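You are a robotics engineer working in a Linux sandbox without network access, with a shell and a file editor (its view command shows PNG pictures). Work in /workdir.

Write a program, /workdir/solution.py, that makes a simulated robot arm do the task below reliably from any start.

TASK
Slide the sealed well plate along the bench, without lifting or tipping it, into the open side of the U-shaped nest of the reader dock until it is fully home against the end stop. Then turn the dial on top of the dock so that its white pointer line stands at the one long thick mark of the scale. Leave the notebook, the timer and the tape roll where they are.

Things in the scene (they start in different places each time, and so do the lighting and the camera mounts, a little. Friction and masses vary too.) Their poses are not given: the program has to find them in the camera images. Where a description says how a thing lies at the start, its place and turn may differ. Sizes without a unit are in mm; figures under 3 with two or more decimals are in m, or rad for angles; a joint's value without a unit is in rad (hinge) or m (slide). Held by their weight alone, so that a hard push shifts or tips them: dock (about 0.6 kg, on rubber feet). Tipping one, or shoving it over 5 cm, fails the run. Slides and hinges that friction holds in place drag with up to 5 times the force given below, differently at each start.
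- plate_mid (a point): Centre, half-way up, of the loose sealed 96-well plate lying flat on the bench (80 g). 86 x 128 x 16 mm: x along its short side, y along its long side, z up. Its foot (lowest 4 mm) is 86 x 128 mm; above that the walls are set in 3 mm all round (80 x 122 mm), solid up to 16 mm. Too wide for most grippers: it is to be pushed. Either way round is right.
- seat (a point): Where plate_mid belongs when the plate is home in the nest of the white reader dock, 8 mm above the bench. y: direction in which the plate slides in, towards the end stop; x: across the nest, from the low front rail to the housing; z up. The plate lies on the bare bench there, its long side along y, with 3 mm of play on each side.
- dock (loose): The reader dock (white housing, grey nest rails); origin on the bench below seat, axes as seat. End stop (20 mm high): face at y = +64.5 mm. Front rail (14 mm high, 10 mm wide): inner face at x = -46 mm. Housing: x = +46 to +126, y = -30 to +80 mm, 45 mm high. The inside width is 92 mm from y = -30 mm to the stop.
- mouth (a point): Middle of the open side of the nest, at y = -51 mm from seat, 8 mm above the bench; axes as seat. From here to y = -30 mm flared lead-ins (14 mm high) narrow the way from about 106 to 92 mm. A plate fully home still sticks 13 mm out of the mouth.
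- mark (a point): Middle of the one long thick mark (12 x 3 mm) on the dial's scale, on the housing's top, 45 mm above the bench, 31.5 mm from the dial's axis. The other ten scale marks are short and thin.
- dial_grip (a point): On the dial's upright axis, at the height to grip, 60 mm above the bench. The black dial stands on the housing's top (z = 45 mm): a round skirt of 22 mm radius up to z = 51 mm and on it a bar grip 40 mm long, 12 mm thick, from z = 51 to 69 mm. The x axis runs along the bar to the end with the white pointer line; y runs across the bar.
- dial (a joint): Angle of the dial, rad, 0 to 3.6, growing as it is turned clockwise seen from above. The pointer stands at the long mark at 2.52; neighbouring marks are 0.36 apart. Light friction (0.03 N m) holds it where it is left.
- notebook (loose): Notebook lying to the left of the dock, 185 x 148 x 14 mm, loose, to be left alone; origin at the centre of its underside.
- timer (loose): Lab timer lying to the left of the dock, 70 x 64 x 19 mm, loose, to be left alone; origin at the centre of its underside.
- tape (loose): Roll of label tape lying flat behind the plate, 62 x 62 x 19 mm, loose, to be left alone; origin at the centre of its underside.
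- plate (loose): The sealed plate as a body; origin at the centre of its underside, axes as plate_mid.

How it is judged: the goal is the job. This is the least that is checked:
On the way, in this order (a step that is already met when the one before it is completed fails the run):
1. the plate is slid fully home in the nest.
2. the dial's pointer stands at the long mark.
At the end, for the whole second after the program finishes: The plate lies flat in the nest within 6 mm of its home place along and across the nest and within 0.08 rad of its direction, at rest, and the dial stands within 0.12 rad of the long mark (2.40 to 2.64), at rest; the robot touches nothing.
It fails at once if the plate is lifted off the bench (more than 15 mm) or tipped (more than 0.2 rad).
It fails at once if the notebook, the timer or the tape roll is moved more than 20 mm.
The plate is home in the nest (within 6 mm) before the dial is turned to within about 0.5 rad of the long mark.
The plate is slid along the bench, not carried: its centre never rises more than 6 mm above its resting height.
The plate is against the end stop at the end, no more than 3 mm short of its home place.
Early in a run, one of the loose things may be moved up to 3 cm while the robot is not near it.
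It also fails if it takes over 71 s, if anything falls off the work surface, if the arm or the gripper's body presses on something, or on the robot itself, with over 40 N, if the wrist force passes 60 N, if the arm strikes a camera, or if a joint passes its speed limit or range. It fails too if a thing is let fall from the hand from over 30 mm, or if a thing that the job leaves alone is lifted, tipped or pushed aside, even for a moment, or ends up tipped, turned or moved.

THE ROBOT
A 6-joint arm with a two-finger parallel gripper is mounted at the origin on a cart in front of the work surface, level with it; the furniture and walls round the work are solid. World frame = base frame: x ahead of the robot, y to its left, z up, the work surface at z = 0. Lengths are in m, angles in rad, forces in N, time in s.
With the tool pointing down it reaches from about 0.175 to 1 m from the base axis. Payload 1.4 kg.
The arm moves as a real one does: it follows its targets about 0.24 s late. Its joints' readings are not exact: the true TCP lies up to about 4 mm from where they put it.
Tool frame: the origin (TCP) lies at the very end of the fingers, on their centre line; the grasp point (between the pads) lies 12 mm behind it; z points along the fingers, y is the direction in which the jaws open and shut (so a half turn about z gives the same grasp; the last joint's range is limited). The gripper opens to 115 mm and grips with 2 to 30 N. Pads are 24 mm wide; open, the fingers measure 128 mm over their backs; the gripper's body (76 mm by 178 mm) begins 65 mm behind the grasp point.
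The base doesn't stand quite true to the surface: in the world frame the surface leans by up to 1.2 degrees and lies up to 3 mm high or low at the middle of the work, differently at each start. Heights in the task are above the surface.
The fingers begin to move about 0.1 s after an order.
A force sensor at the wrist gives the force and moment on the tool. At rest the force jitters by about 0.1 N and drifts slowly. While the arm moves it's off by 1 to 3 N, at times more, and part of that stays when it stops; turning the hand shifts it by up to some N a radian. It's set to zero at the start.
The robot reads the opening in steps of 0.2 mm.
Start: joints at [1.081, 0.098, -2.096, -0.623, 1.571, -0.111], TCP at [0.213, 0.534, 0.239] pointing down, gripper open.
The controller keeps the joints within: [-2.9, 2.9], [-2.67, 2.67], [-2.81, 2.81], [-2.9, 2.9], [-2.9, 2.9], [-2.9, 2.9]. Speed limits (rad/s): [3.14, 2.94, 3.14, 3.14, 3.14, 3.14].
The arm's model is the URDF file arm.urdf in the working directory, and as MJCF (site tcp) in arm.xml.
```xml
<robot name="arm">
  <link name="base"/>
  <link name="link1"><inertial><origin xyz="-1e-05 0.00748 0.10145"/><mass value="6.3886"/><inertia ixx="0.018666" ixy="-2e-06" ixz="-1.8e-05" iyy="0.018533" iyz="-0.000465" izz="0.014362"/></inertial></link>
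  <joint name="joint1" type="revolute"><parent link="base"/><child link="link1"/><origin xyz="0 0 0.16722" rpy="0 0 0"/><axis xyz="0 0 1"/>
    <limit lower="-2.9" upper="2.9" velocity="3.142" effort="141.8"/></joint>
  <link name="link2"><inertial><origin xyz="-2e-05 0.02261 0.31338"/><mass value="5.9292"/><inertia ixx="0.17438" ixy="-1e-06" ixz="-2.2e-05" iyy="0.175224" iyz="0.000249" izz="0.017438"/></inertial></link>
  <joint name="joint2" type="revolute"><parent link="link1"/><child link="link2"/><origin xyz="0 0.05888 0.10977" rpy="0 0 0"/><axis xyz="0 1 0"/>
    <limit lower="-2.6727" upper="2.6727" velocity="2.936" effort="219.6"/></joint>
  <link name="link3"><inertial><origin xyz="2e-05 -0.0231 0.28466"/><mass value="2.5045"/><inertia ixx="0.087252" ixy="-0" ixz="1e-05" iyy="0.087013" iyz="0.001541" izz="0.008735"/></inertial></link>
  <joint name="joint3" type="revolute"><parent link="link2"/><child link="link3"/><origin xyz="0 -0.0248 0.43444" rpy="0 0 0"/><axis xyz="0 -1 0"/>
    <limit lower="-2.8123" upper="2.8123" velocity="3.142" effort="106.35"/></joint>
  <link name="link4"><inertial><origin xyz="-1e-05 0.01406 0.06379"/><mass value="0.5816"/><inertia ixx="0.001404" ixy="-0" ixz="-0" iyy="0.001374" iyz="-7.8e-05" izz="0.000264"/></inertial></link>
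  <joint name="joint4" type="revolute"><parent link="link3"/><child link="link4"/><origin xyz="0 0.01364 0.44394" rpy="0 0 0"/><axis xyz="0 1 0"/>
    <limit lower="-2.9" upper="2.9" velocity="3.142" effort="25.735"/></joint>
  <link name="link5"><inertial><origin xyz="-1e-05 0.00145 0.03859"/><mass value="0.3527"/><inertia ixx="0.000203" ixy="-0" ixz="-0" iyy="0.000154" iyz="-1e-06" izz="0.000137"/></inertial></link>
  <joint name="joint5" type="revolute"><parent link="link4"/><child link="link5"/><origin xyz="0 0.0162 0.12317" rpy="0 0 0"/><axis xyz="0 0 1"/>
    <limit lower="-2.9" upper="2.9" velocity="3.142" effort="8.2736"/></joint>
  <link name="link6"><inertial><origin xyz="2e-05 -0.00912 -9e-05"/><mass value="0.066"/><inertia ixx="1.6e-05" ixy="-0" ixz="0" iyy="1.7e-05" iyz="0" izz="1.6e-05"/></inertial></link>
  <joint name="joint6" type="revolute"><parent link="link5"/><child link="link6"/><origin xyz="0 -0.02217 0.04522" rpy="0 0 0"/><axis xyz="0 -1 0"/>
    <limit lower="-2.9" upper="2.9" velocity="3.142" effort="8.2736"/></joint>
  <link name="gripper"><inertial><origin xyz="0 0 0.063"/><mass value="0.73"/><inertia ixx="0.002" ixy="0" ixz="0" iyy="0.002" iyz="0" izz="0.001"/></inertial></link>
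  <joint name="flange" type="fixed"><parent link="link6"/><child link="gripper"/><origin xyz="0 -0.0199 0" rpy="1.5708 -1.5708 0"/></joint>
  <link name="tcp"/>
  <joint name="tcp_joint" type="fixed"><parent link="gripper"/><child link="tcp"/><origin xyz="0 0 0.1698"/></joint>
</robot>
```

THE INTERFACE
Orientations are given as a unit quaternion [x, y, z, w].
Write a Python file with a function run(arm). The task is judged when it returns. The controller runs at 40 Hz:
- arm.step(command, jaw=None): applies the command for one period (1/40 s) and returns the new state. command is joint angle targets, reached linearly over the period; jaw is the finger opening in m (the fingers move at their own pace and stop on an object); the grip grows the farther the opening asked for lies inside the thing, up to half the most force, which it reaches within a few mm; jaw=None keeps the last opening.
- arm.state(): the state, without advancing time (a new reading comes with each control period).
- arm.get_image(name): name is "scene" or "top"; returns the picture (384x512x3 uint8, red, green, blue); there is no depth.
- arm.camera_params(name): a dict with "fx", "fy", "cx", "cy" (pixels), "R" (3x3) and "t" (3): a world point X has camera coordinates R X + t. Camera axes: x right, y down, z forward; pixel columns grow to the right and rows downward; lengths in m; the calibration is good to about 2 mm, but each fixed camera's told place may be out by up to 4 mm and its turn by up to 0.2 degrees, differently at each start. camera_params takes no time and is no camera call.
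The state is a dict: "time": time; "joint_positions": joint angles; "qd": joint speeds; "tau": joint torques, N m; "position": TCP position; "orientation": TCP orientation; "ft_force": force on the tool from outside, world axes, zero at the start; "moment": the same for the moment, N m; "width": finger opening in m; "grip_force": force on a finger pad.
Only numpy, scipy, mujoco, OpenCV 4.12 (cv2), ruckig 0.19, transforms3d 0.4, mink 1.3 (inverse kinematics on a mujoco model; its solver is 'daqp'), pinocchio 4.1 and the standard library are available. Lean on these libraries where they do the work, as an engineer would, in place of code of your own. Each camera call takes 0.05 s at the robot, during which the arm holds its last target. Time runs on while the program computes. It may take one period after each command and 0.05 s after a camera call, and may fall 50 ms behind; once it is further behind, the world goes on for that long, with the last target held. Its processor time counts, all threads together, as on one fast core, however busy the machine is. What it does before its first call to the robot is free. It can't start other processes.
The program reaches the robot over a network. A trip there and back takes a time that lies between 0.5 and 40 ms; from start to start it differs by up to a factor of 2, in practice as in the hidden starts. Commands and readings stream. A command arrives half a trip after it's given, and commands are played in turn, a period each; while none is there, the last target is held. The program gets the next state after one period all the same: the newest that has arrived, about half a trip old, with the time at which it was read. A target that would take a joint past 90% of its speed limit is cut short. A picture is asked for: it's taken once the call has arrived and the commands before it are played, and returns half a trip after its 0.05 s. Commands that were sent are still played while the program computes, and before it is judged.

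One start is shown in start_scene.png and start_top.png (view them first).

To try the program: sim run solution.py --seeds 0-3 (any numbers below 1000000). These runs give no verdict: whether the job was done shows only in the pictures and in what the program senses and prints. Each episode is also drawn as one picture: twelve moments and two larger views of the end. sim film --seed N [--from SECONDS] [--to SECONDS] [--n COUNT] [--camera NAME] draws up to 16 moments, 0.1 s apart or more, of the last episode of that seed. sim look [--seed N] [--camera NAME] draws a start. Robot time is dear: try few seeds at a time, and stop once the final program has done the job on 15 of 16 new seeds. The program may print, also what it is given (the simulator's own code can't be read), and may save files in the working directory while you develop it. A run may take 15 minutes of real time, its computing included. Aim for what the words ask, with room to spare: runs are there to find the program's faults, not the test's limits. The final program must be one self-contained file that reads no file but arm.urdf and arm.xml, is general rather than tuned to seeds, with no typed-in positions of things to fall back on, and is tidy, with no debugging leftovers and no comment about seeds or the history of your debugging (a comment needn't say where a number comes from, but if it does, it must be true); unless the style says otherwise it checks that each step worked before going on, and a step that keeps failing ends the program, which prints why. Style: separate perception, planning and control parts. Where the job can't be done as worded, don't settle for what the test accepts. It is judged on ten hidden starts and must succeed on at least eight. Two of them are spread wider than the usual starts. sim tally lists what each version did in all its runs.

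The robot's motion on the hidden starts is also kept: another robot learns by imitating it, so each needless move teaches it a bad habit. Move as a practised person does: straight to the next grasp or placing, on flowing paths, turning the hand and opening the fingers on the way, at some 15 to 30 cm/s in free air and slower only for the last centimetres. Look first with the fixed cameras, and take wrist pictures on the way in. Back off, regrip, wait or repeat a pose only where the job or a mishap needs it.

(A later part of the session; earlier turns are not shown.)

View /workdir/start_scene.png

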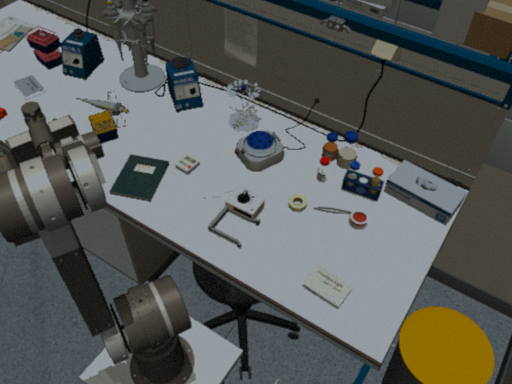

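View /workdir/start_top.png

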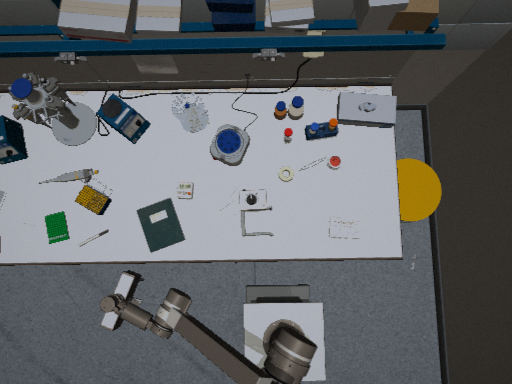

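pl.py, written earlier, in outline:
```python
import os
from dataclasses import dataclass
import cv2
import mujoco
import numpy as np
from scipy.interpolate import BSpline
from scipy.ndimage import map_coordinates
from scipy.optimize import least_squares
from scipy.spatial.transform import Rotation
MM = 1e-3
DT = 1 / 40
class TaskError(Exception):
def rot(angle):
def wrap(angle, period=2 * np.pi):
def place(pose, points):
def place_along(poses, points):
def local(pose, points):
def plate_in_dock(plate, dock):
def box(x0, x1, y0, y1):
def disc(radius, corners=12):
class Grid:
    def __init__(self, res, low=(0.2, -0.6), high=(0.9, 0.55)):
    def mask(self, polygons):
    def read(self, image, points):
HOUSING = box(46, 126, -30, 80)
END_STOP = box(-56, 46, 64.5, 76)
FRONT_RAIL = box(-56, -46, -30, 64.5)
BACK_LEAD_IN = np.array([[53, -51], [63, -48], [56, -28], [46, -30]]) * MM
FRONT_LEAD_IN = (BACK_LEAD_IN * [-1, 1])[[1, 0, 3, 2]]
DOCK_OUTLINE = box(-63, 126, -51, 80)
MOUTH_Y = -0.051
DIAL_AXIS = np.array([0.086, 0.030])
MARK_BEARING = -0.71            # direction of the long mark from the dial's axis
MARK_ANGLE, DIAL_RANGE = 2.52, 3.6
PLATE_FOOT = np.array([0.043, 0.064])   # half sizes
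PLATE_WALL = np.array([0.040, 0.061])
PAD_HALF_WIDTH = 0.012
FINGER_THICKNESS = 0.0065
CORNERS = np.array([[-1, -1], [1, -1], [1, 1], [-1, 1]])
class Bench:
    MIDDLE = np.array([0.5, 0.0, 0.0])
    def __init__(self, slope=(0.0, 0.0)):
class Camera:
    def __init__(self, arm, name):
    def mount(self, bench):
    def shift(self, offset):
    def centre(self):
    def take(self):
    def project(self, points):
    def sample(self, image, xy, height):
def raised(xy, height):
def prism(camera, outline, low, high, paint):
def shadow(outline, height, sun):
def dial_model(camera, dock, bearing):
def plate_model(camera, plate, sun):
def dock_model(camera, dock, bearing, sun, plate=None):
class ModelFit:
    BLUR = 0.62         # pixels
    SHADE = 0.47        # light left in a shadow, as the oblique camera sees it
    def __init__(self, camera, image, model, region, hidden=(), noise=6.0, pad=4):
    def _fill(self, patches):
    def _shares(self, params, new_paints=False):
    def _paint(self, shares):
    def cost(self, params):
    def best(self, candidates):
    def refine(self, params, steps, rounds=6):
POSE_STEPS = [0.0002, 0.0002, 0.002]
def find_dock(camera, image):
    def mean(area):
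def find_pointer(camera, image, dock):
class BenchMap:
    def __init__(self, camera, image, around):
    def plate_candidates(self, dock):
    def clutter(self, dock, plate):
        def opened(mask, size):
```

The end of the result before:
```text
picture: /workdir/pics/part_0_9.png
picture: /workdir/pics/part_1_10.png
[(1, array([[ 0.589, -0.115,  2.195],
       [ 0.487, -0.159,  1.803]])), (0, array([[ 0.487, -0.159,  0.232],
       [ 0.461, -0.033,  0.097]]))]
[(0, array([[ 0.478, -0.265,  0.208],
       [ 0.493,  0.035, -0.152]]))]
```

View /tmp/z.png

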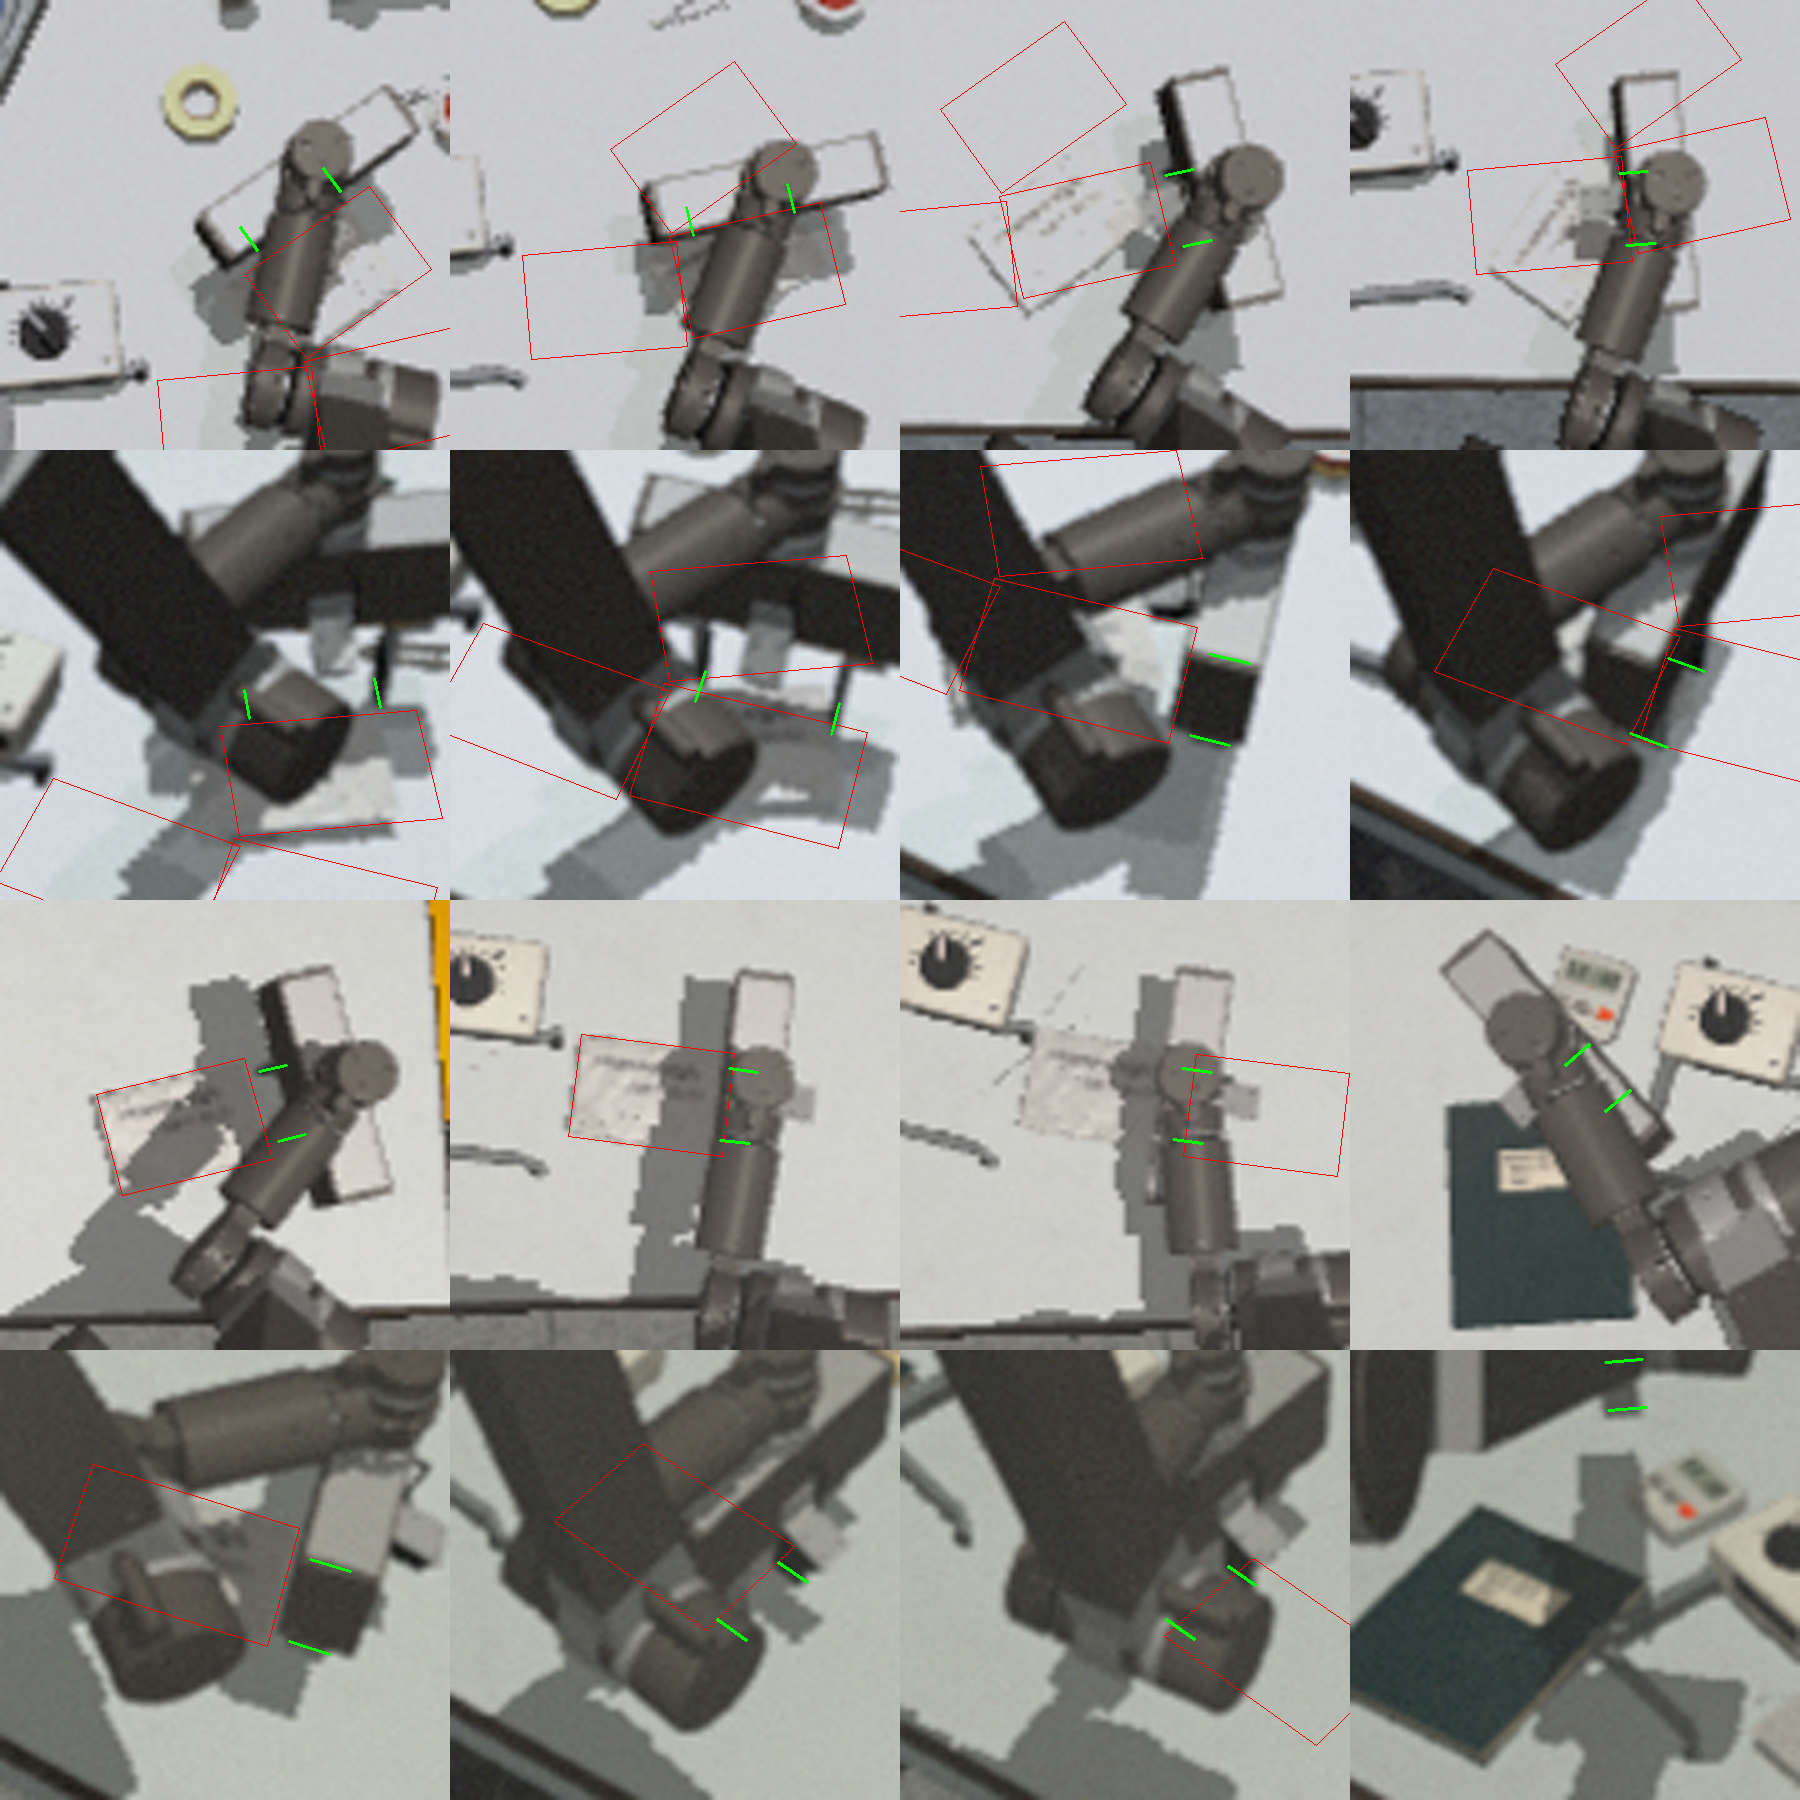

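```bash
cd /workdir; cat > ov2.py <<'E'
from pl import *
import pickle
R=[]
for s in(9,10):
    d=pickle.load(open(f'data/L{s}.pkl','rb'))
    I=[x[1] for x in d['I'] if x[0]=='top']
    R.append(np.hstack([cv2.resize(np.dstack([I[0][...,1],I[k][...,1],I[k][...,1]])[150:270,180:380],None,fx=4,fy=4) for k in(1,2)]))
    t=np.array([x[2]['time'] for x in d['S']]);q=np.array([x[2]['joint_positions'] for x in d['S']]);c=np.array([x[0] for x in d['S']])
    n=190
    from scipy.signal import lfilter
    for j in range(6):
      def f(p):
        k=np.arange(n);u=np.interp(k-p[0],k,c[:n,j]-c[0,j])
        for T in p[1:]: a=np.exp(-1/T);u=lfilter([1-a],[1,-a],u)
        return u+c[0,j]-q[:n,j]
      r=least_squares(f,[3,3,2.],bounds=(0.01,20));print(s,j,r.x.round(2),np.abs(r.fun).max().round(4))
    F=np.array([x[2]['ft_force'] for x in d['S']]);i=np.argmax(F[:,2]);print(np.c_[F[i-9:i+9],[x[2]['position'][2]*1e3 for x in d['S'][i-9:i+9]]].round(2))
cv2.imwrite('/tmp/z.png',np.vstack(R))
E
python ov2.py; sim film --seed 9 --from 0.5 --to 4.25 --n 16 --camera top;  sim film --seed 10 --from 0.5 --to 6.5 --n 16 --camera top
```

View /tmp/z.png

```text
9 0 [4.33 3.64 3.64] 0.0014
9 1 [6.53 5.12 0.03] 0.0051
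9 2 [6.14 5.29 0.07] 0.0029
9 3 [3.26 4.48 4.04] 0.0067
9 4 [11.09  0.07  0.08] 0.0034
9 5 [3.14 4.29 4.29] 0.0028
[[  0.23  -0.47  -0.18   2.88]
 [  0.29  -0.34  -0.25   2.48]
 [  0.12  -0.15  -0.14   2.09]
 [ -1.47  -0.58   4.52   1.71]
 [-12.08   0.06  19.59   1.63]
 [-18.6    0.23  29.44   1.57]
 [-20.94   0.41  31.86   1.57]
 [-21.86   0.5   31.88   1.57]
 [-22.54   0.57  32.44   1.58]
 [-23.39   0.54  33.41   1.57]
 [-23.73   0.6   33.38   1.58]
 [-23.61   0.63  33.28   1.57]
 [-23.2    0.64  32.57   1.58]
 [-19.81   0.2   27.03   1.62]
 [-12.69  -0.13  16.38   1.68]
 [ -4.41  -0.7    4.12   1.77]
 [  0.06  -0.57  -0.47   1.99]
 [ -0.08  -0.63  -0.29   2.33]]
10 0 [5.93 5.29 0.07] 0.0071
10 1 [6.7  4.84 0.01] 0.0043
10 2 [6.15 5.21 0.05] 0.0042
10 3 [3.42 4.16 4.17] 0.0054
10 4 [5.07 9.14 0.23] 0.0177
10 5 [5.   5.98 0.65] 0.0074
[[ -0.28  -0.46  -0.18   2.14]
 [ -0.15  -0.41  -0.26   1.69]
 [ -7.65   4.62  13.64   1.39]
 [-16.57  10.38  26.9    1.28]
 [-20.88  13.99  31.52   1.23]
 [-21.91  15.17  33.8    1.21]
 [-22.1   15.58  34.66   1.19]
 [-22.67  15.99  35.45   1.18]
 [-23.61  16.52  36.71   1.16]
 [-23.76  16.73  37.13   1.16]
 [-23.12  16.34  36.52   1.16]
 [-22.66  15.88  36.14   1.16]
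 [-20.64  14.65  32.     1.2 ]
 [-15.35  10.76  23.58   1.26]
 [ -7.88   5.54  12.71   1.36]
 [ -0.23   0.07   1.3    1.48]
 [ -0.23  -0.1   -0.13   1.65]
 [ -0.11  -0.07  -0.17   1.94]]
picture: /workdir/pics/part_2_9.png
picture: /workdir/pics/part_3_10.png
```

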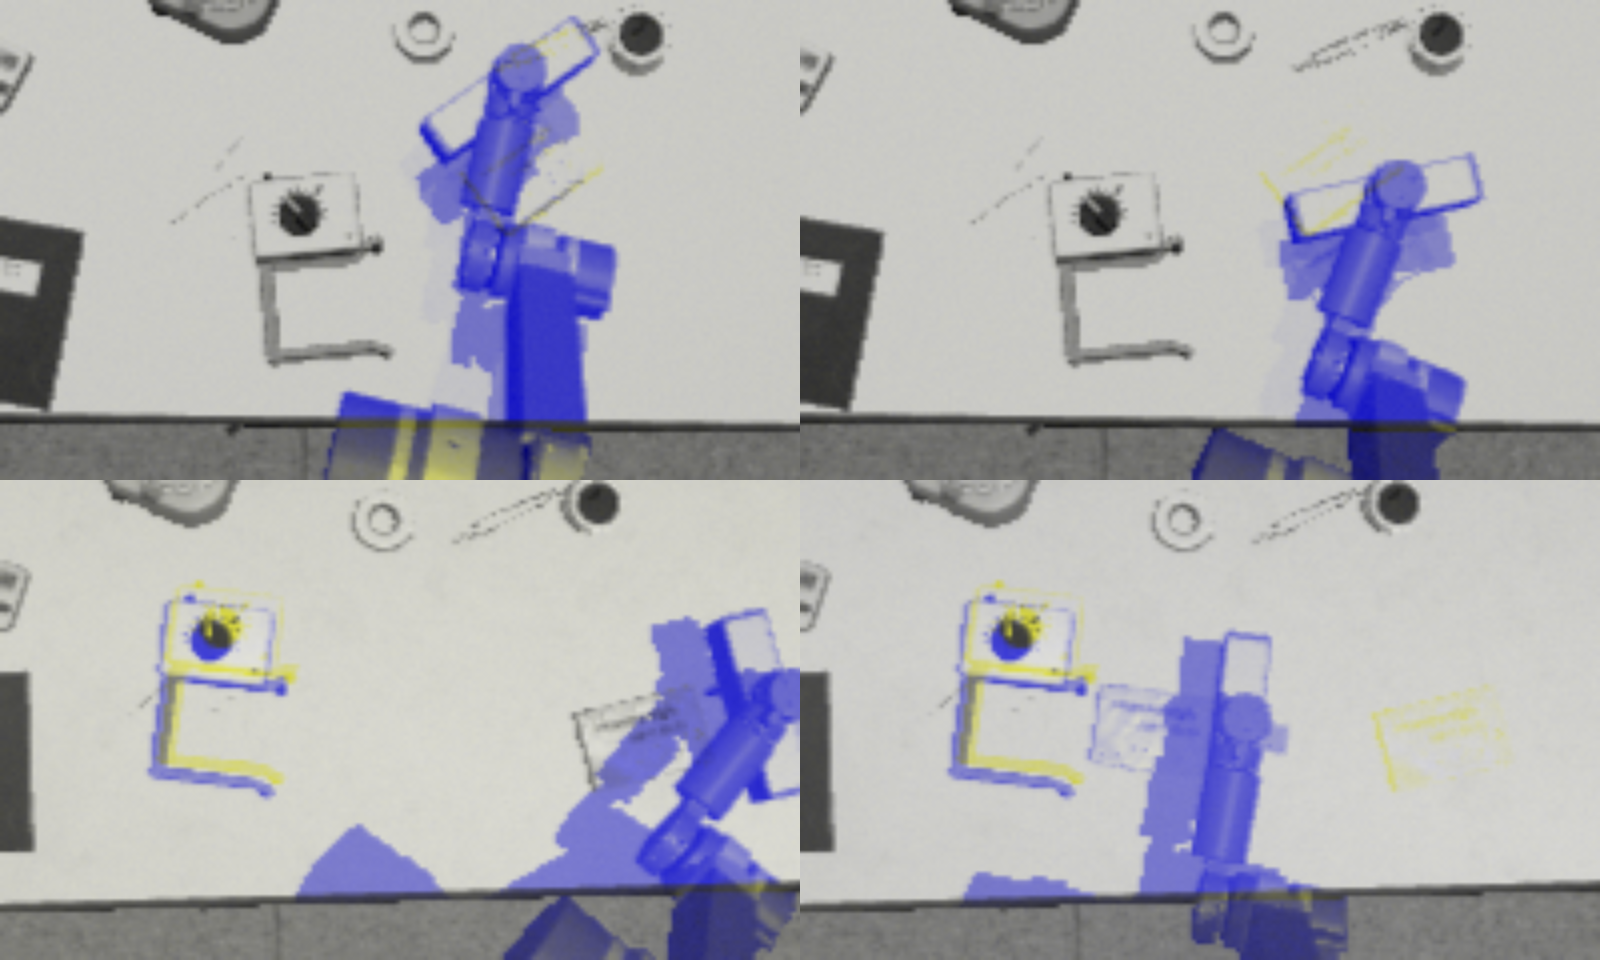

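View /workdir/pics/part_2_9.png

```bash
cd /workdir; cat > watch.py <<'E'
import numpy as np, cv2
def run(arm):
    q=arm.state()['joint_positions']; g=lambda:cv2.GaussianBlur(arm.get_image('scene').astype('f').mean(2),(0,0),1)
    a=g()
    while arm.state()['time']<9:
        for _ in range(6): arm.step(q)
        b=g(); m=np.abs(a-b)[140:330,110:400]>12; a=b
        if m.sum()>5: print(round(arm.state()['time'],2),m.sum(),(np.argwhere(m).mean(0)+(140,110)).round())
E
sim run watch.py --seeds 6-13 | grep -v peaks
```

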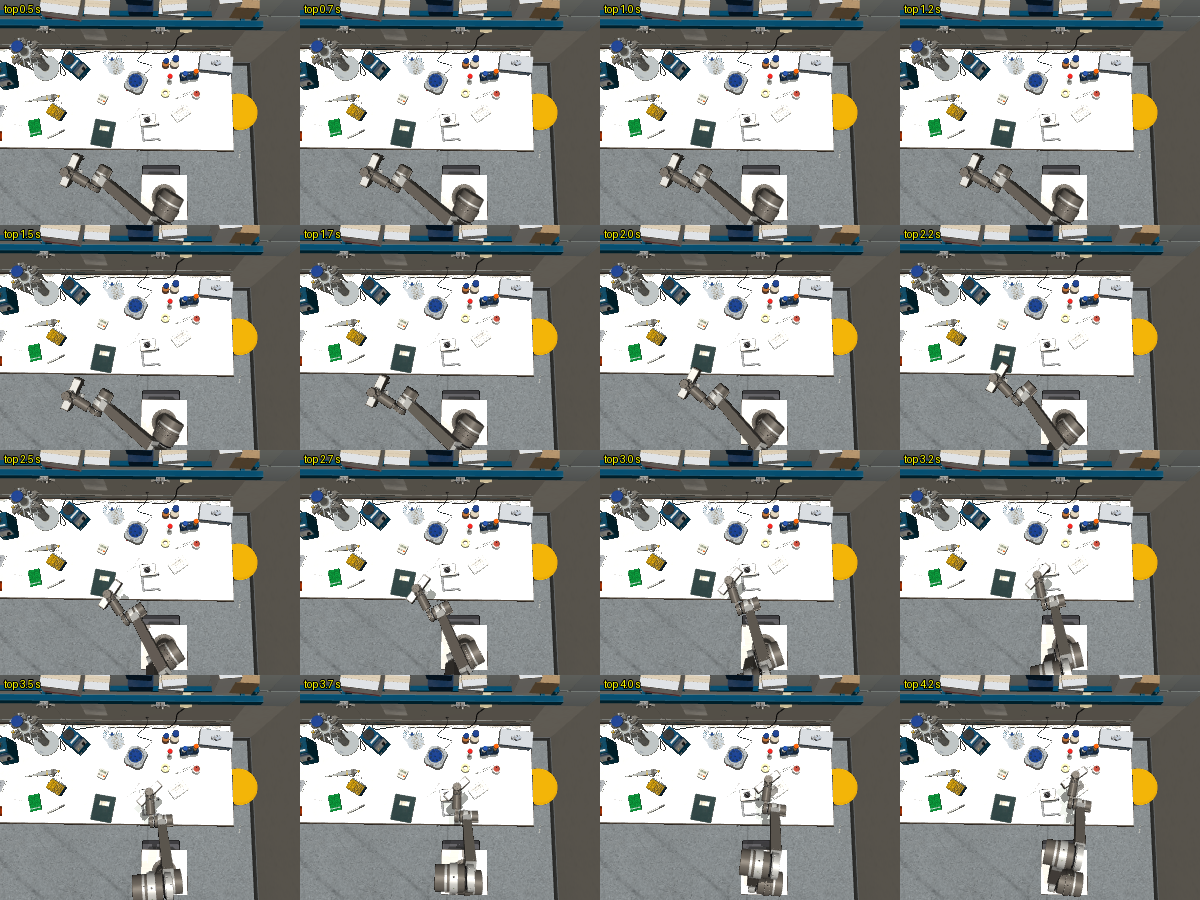

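```text
seed 6: ran (10.42 s)
seed 7: ran (10.48 s)
seed 8: ran (10.35 s)
seed 9: ran (10.46 s)
seed 10: ran (10.46 s)
seed 11: ran (10.38 s)
seed 12: ran (10.44 s)
seed 13: ran (10.46 s)
seed 6 drawn, picture: /workdir/pics/film_30_6.png
seed 7 drawn, picture: /workdir/pics/film_30_7.png
seed 8 drawn, picture: /workdir/pics/film_30_8.png
seed 9 drawn, picture: /workdir/pics/film_30_9.png
seed 10 drawn, picture: /workdir/pics/film_30_10.png
seed 11 drawn, picture: /workdir/pics/film_30_11.png
seed 12 drawn, picture: /workdir/pics/film_30_12.png
seed 13 drawn, picture: /workdir/pics/film_30_13.png
8 run
```

```bash
cd /workdir; python - <<'E'
import cv2,numpy as np
R=[]
for f in('part_2_9','part_3_10'):
    a=cv2.imread(f'pics/{f}.png');F=[a[r*225:(r+1)*225,c*300:(c+1)*300] for r in range(4) for c in range(4)]
    T=[]
    for x in F:
        t=cv2.resize(np.dstack([F[0][...,1],x[...,1],x[...,1]])[80:160,110:220],None,fx=4,fy=3,interpolation=cv2.INTER_CUBIC);t[:14,:60]=x[:14,:60];T.append(t)
    R+=[np.hstack(T[i:i+4]) for i in range(0,16,4)]
cv2.imwrite('/tmp/z.png',np.vstack(R))
E
```

View /tmp/z.png

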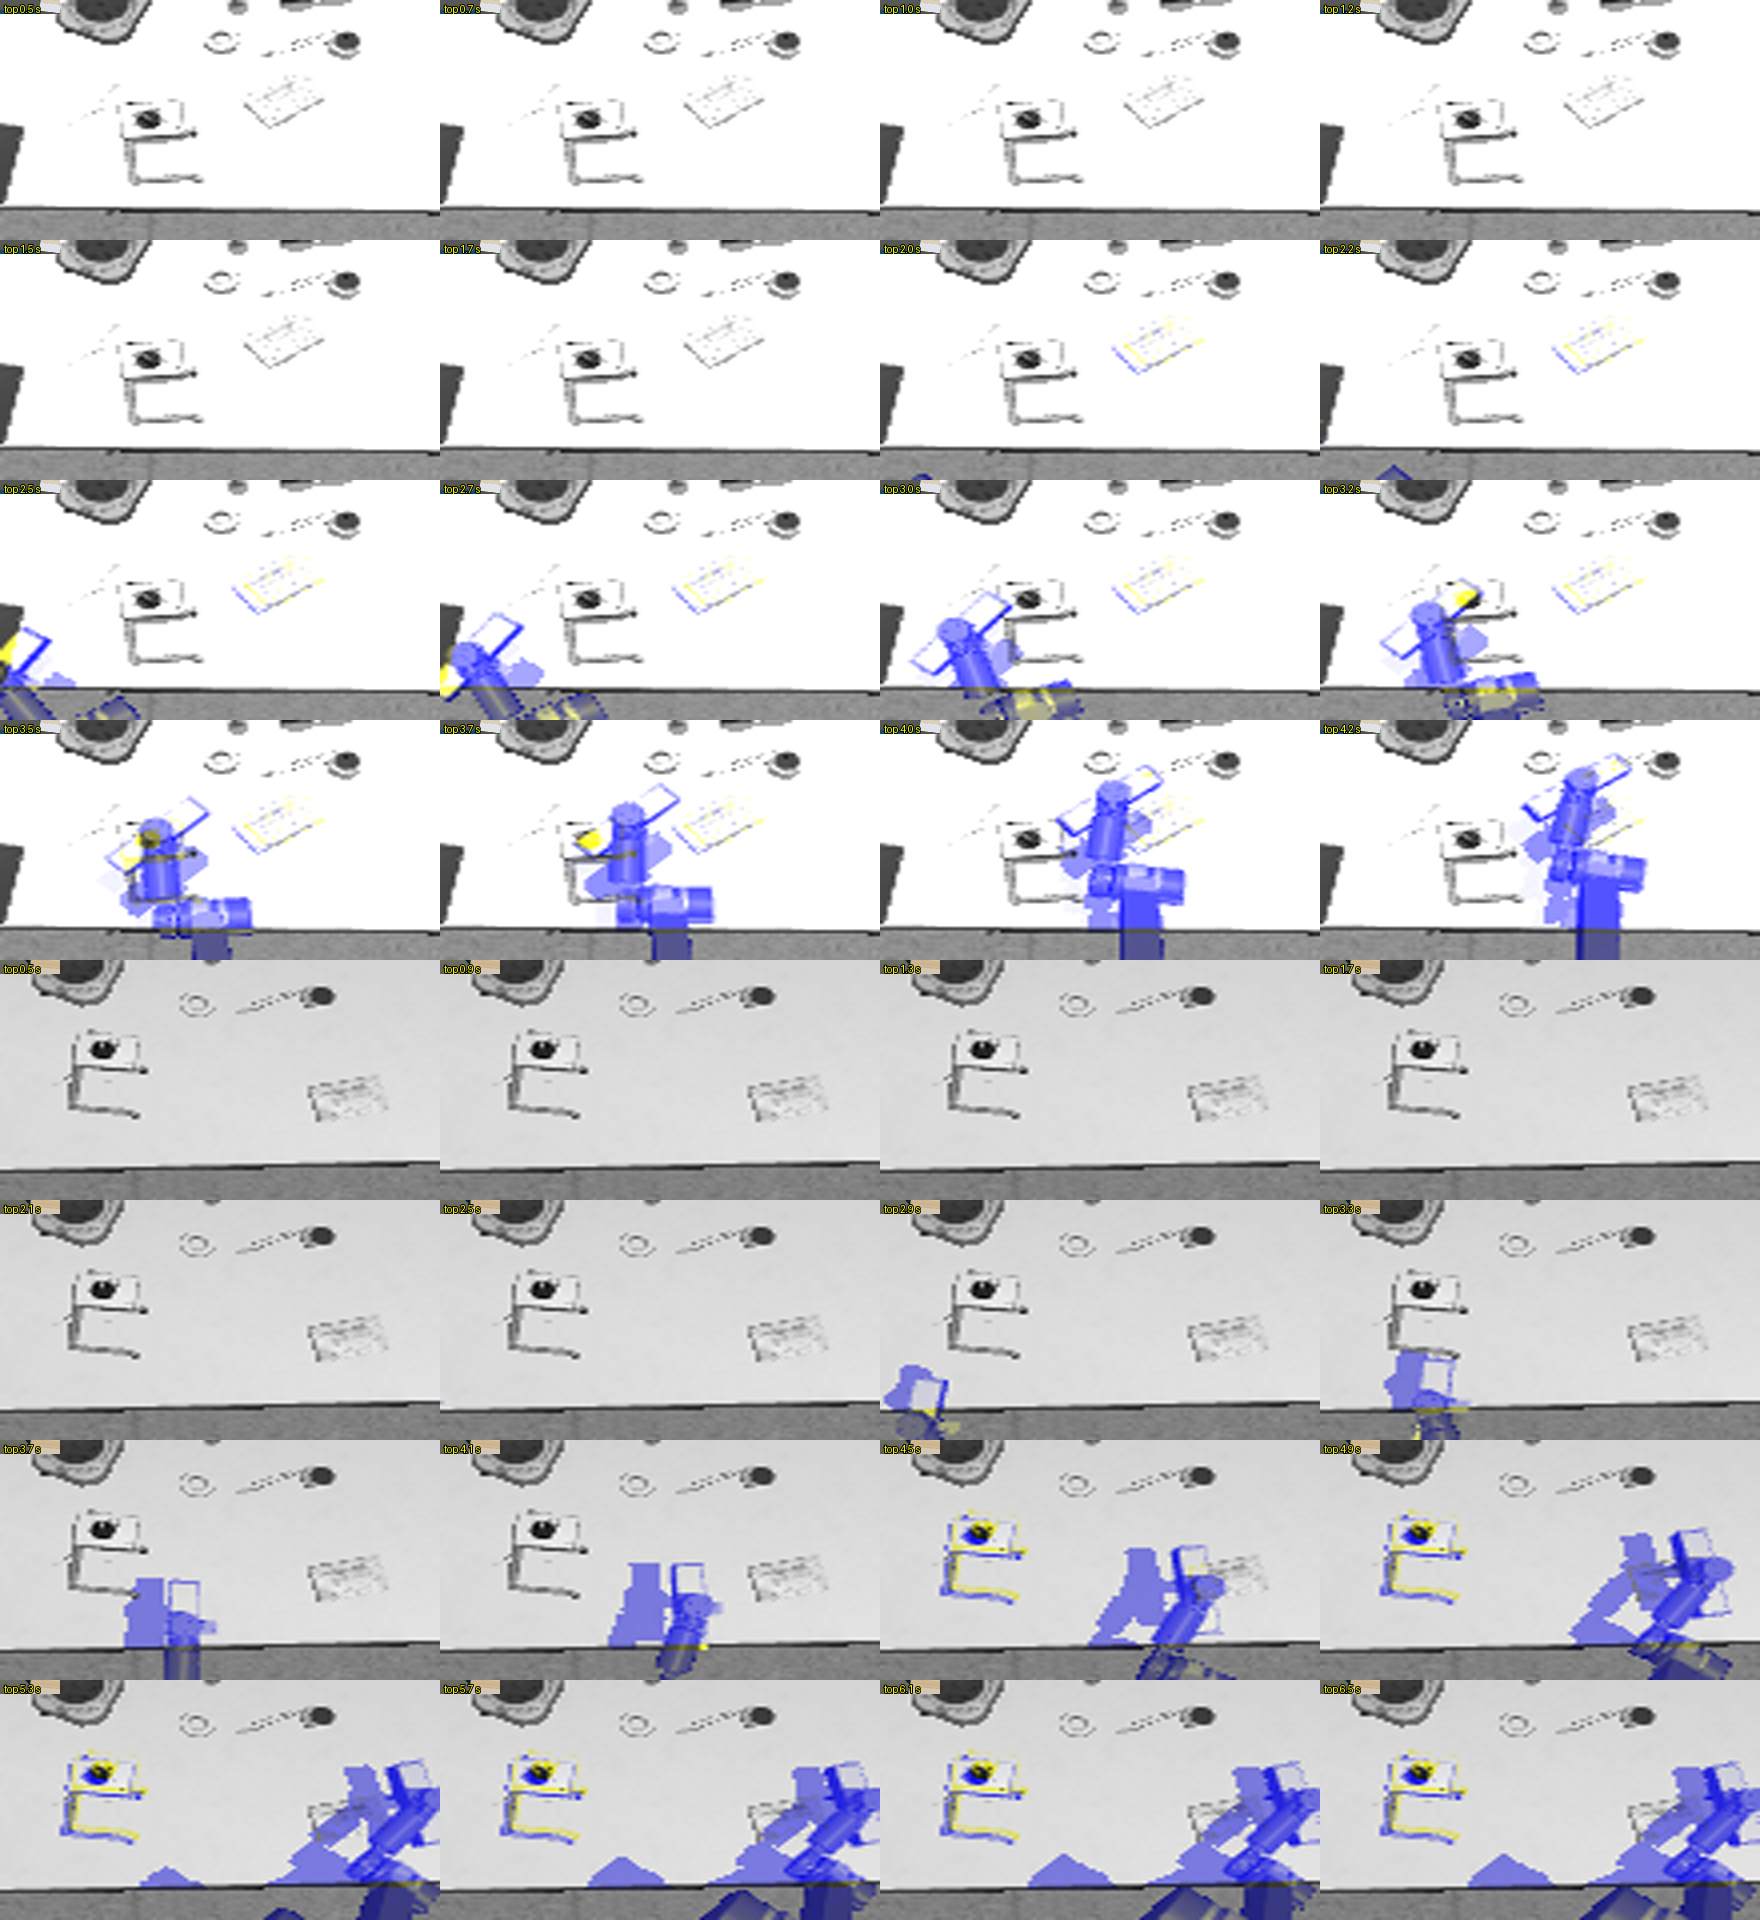

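```bash
cd /workdir; cat > ov3.py <<'E'
from pl import *
import pickle,sys
class A:
    def __init__(s,d): s.d=d
    def get_image(s,n): return [i for k,i,_ in s.d['I'] if k==n][0]
    def camera_params(s,n): return s.d['P'][n]
R=[]
for s,idx in((9,(1,2,3,4,5,9)),(10,(1,2,3,4,5,6))):
    d=pickle.load(open(f'data/L{s}.pkl','rb'));c=Camera(A(d),'top')
    for i in idx:
        _,im,st=[x for x in d['I'] if x[0]==c.name][i];p=st['position'];Rm=Rotation.from_quat(st['orientation']).as_matrix()
        u,v=c.project(p+[-.03,0,.17]).astype(int)-(32,40);im=cv2.resize(im[v:v+90,u:u+64],None,fx=7,fy=7,interpolation=cv2.INTER_CUBIC)
        px=lambda X:np.round((c.project(X)-(u,v)+.5)*7-.5).astype('i')
        for poly,h in((box(-21,21,-89,89),.145),(disc(19,24),.215)): cv2.polylines(im,[px(p+raised(poly,-h)@Rm.T)],1,(255,0,0))
        R.append(im)
cv2.imwrite('/tmp/z.png',np.vstack([np.hstack(R[i:i+4]) for i in range(0,12,4)])[...,::-1])
E
python ov3.py
```

View /tmp/z.png

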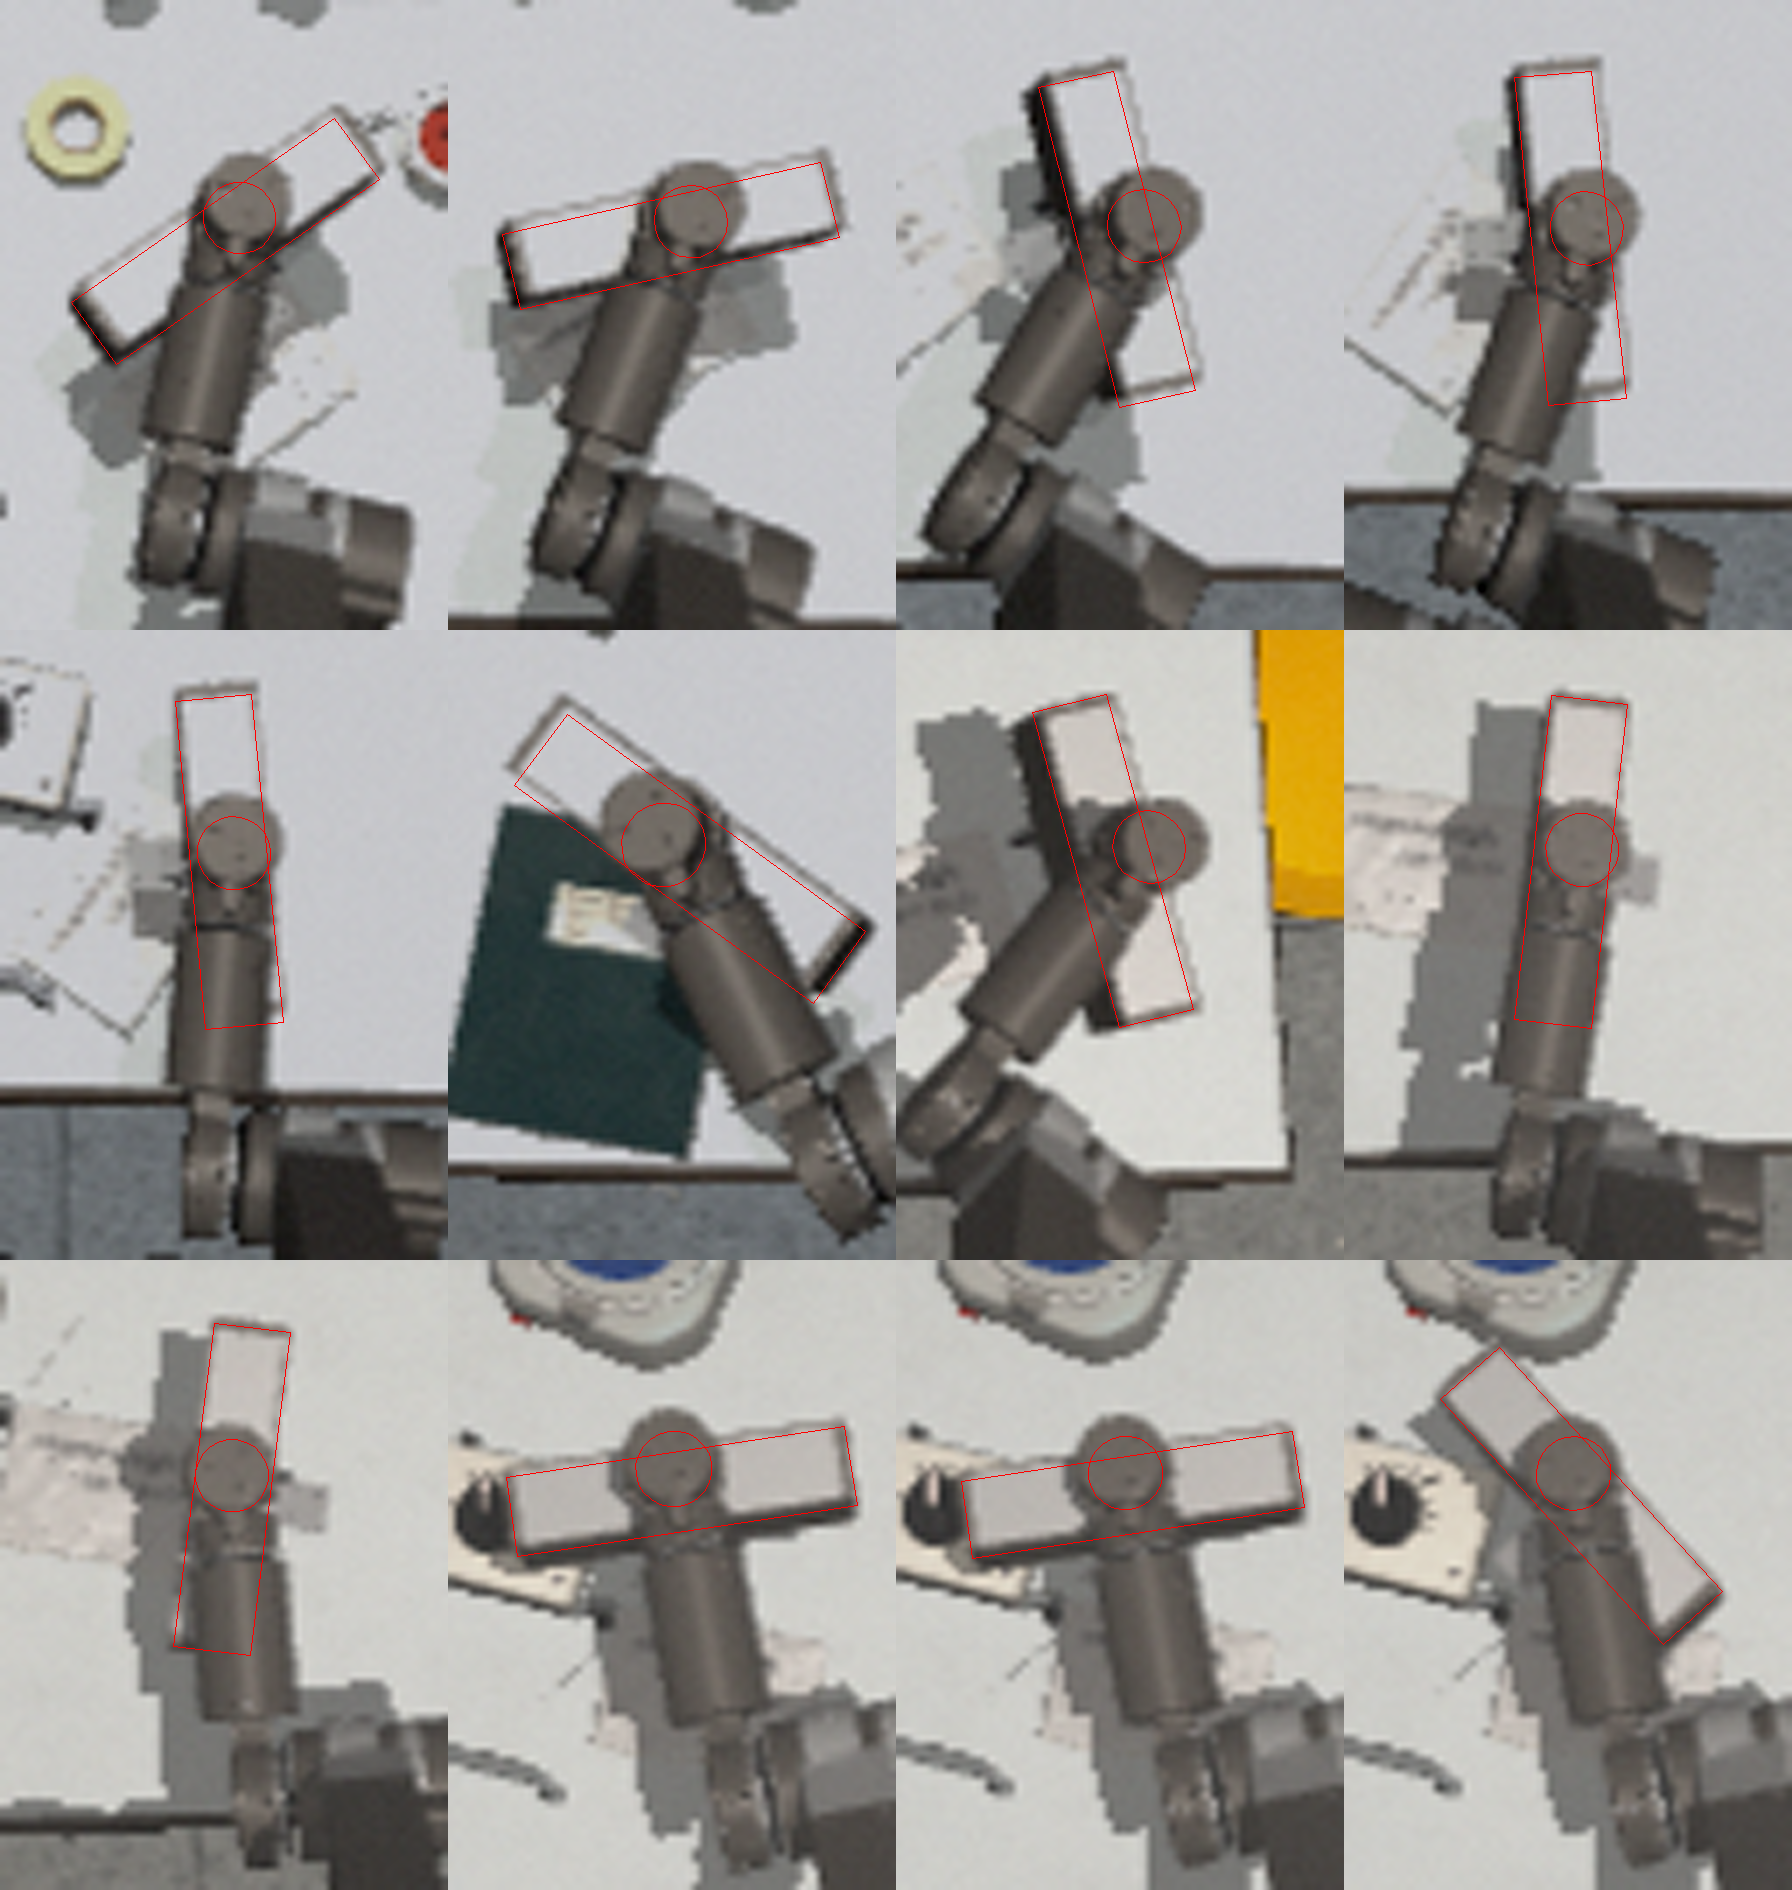

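```bash
cd /workdir; cat > hc.py <<'E'
from pl import *
import pickle,sys
from scipy.optimize import minimize
class A:
    def __init__(s,d): s.d=d
    def camera_params(s,n): return s.d['P'][n]
data=[]
for s in (9,10):
    d=pickle.load(open(f'data/L{s}.pkl','rb'));c=Camera(A(d),'top')
    for _,im,st in [x for x in d['I'] if x[0]=='top'][1:]:
        data.append((s,c,cv2.GaussianBlur(im.astype('f').mean(2),(0,0),.5),st['position'],Rotation.from_quat(st['orientation']).as_matrix()))
def pts(kind,g,p,R):
    out=p[:2]/np.linalg.norm(p[:2])
    if kind=='cap':
        a=np.arctan2(out[1],out[0])+np.linspace(-1.9,1.9,24);n=-np.c_[np.cos(a),np.sin(a)]
        return p-R[:,2]*g[1]*MM+raised(-n*g[0]*MM,0),raised(-n,0)
    w,l,h=g;P=[];N=[]
    for k in(-1,1):
        for y in np.linspace(42,l-6,8):
            for j in(-1,1): P.append((j*w,k*y,-h));N.append((-j,0,0))
        for x in np.linspace(-w+5,w-5,8): P.append((x,k*l,-h));N.append((0,-k,0))
    P=np.array(P)*MM@R.T;N=np.array(N)@R.T
    keep=~((P[:,:2]@out<0)&(np.abs(P[:,:2]@[-out[1],out[0]])<.042))
    return p+P[keep],N[keep]
def sc(c,im,P,N,off):
    v=[cv2.remap(im,c.project(P+k*N*.002+raised(off,0)[:,None]).astype('f'),None,cv2.INTER_CUBIC) for k in(1,-1)]
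    return (v[0]-v[1]).mean(1)
O=np.stack(np.mgrid[-24:25,-24:25],-1).reshape(-1,2)*.0005
def est(kind,g):
    r=[]
    for s,c,im,p,R in data:
        v=sc(c,im,*pts(kind,g,p,R),O);r.append(np.r_[O[v.argmax()]*1e3,v.max()])
    return np.array(r)
for r in(23,24,25,26,27): print('r',r,est('cap',(r,240))[:,2].mean())
for w in(17,18,19,20): print('w',w,[est('b',(w,l,150))[:,2].mean().round(1) for l in(83,84,85,86,87)])
S=np.array([d[0] for d in data])
for k,G in(('cap',[(25,h) for h in range(220,270,8)]),('b',[(18.5,85,h) for h in range(130,175,6)])):
    for g in G: e=est(k,g)[:,:2];print(g,[e[S==s].mean(0).round(1) for s in(9,10)],[e[S==s].std(0).round(2) for s in(9,10)])
print(np.c_[S,[d[3] for d in data],est('cap',(25,244)),est('b',(18.5,85,150))].round(2))
E
python hc.py 2>&1 | sed 's/np.float64//g;s/array//g'
```

```text
r 23 43.635185956954956
r 24 46.56849217414856
r 25 48.3537677526474
r 26 48.10446000099182
r 27 46.39902138710022
w 17 [(38.8), (39.4), (38.8), (37.0), (34.5)]
w 18 [(41.7), (42.3), (41.7), (39.9), (37.4)]
w 19 [(42.3), (43.0), (42.4), (40.6), (38.2)]
w 20 [(39.1), (39.8), (39.0), (37.4), (34.9)]
(25, 220) [([ 7. , -0.3]), ([3. , 1.1])] [([0.88, 2.12]), ([1.58, 2.37])]
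(25, 228) [([ 6.1, -0.1]), ([2. , 1.1])] [([0.83, 1.31]), ([1.34, 1.12])]
(25, 236) [([5. , 0.3]), ([0.6, 1.1])] [([0.78, 0.85]), ([1.12, 0.69])]
(25, 244) [([3.9, 0.6]), ([-0.6,  1.1])] [([0.76, 1.29]), ([1.05, 1.72])]
(25, 252) [([3.1, 1.1]), ([-1.8,  1.2])] [([0.83, 2.01]), ([0.96, 2.84])]
(25, 260) [([1.8, 1.3]), ([-2.9,  1.2])] [([1.05, 2.98]), ([1.12, 4.06])]
(25, 268) [([0.9, 1.8]), ([-4.2,  1.2])] [([1.24, 3.88]), ([1.25, 5.28])]
(18.5, 85, 130) [([ 7.9, -1.4]), ([4.3, 1.4])] [([1.12, 3.65]), ([1.91, 3.8 ])]
(18.5, 85, 136) [([ 7.1, -1.1]), ([3.3, 1.4])] [([0.98, 2.91]), ([1.89, 3.  ])]
(18.5, 85, 142) [([ 6.3, -0.8]), ([2.3, 1.4])] [([0.92, 2.05]), ([1.56, 2.23])]
(18.5, 85, 148) [([ 5.6, -0.7]), ([1.4, 1.3])] [([0.96, 1.31]), ([1.48, 1.28])]
(18.5, 85, 154) [([ 4.7, -0.3]), ([0.4, 1.2])] [([0.85, 0.58]), ([1.21, 0.75])]
(18.5, 85, 160) [([4., 0.]), ([-0.5,  1.3])] [([0.78, 0.58]), ([1.07, 1.06])]
(18.5, 85, 166) [([3.3, 0.2]), ([-1.5,  1.3])] [([1.  , 1.23]), ([1.07, 1.83])]
(18.5, 85, 172) [([2.5, 0.6]), ([-2.4,  1.3])] [([0.88, 1.85]), ([0.78, 2.62])]
[[ 9.000e+00  6.400e-01 -8.000e-02  1.000e-02  3.500e+00  5.000e-01
   5.343e+01  5.500e+00 -1.500e+00  4.783e+01]
 [ 9.000e+00  5.400e-01 -1.500e-01  1.000e-02  4.000e+00  1.000e+00
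   5.419e+01  4.500e+00 -1.500e+00  4.917e+01]
 [ 9.000e+00  5.100e-01 -2.400e-01  1.000e-02  3.500e+00  2.000e+00
   5.883e+01  5.000e+00 -2.000e+00  4.122e+01]
 [ 9.000e+00  4.700e-01 -1.100e-01  1.000e-02  4.000e+00  1.500e+00
   5.050e+01  4.000e+00 -5.000e-01  4.831e+01]
 [ 9.000e+00  4.600e-01  3.000e-02  1.000e-02  4.000e+00  3.000e+00
   4.832e+01  4.500e+00 -5.000e-01  3.850e+01]
 [ 9.000e+00  5.300e-01  1.300e-01  9.000e-02  3.500e+00 -5.000e-01
   5.759e+01  6.000e+00 -5.000e-01  5.161e+01]
 [ 9.000e+00  5.300e-01  1.300e-01  6.000e-02  3.500e+00 -5.000e-01
   5.353e+01  6.000e+00 -5.000e-01  4.994e+01]
 [ 9.000e+00  5.300e-01  1.300e-01  6.000e-02  3.500e+00 -5.000e-01
   5.242e+01  6.000e+00  5.000e-01  4.441e+01]
 [ 9.000e+00  4.800e-01  3.300e-01  2.000e-01  6.000e+00 -1.000e+00
   4.336e+01  7.000e+00  1.500e+00  4.547e+01]
 [ 1.000e+01  5.000e-01 -3.500e-01  1.000e-02 -1.000e+00  3.500e+00
   5.365e+01 -5.000e-01 -1.000e+00  4.015e+01]
 [ 1.000e+01  4.800e-01 -4.000e-02  1.000e-02 -1.000e+00  3.000e+00
   3.443e+01 -5.000e-01  1.000e+00  4.212e+01]
 [ 1.000e+01  5.000e-01  1.000e-01  1.000e-02 -1.000e+00  1.500e+00
   3.094e+01  0.000e+00  1.500e+00  3.146e+01]
 [ 1.000e+01  6.000e-01  1.700e-01  9.000e-02 -1.000e+00  0.000e+00
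   4.856e+01  2.000e+00  2.000e+00  4.198e+01]
 [ 1.000e+01  6.000e-01  1.700e-01  6.000e-02 -1.000e+00  5.000e-01
   4.898e+01  1.500e+00  2.500e+00  4.062e+01]
 [ 1.000e+01  6.000e-01  1.700e-01  6.000e-02 -1.000e+00  1.000e+00
   4.428e+01  1.500e+00  1.500e+00  3.458e+01]
 [ 1.000e+01  5.500e-01  3.700e-01  2.100e-01  2.000e+00 -2.000e+00
   4.406e+01  3.500e+00  1.500e+00  3.215e+01]]
```

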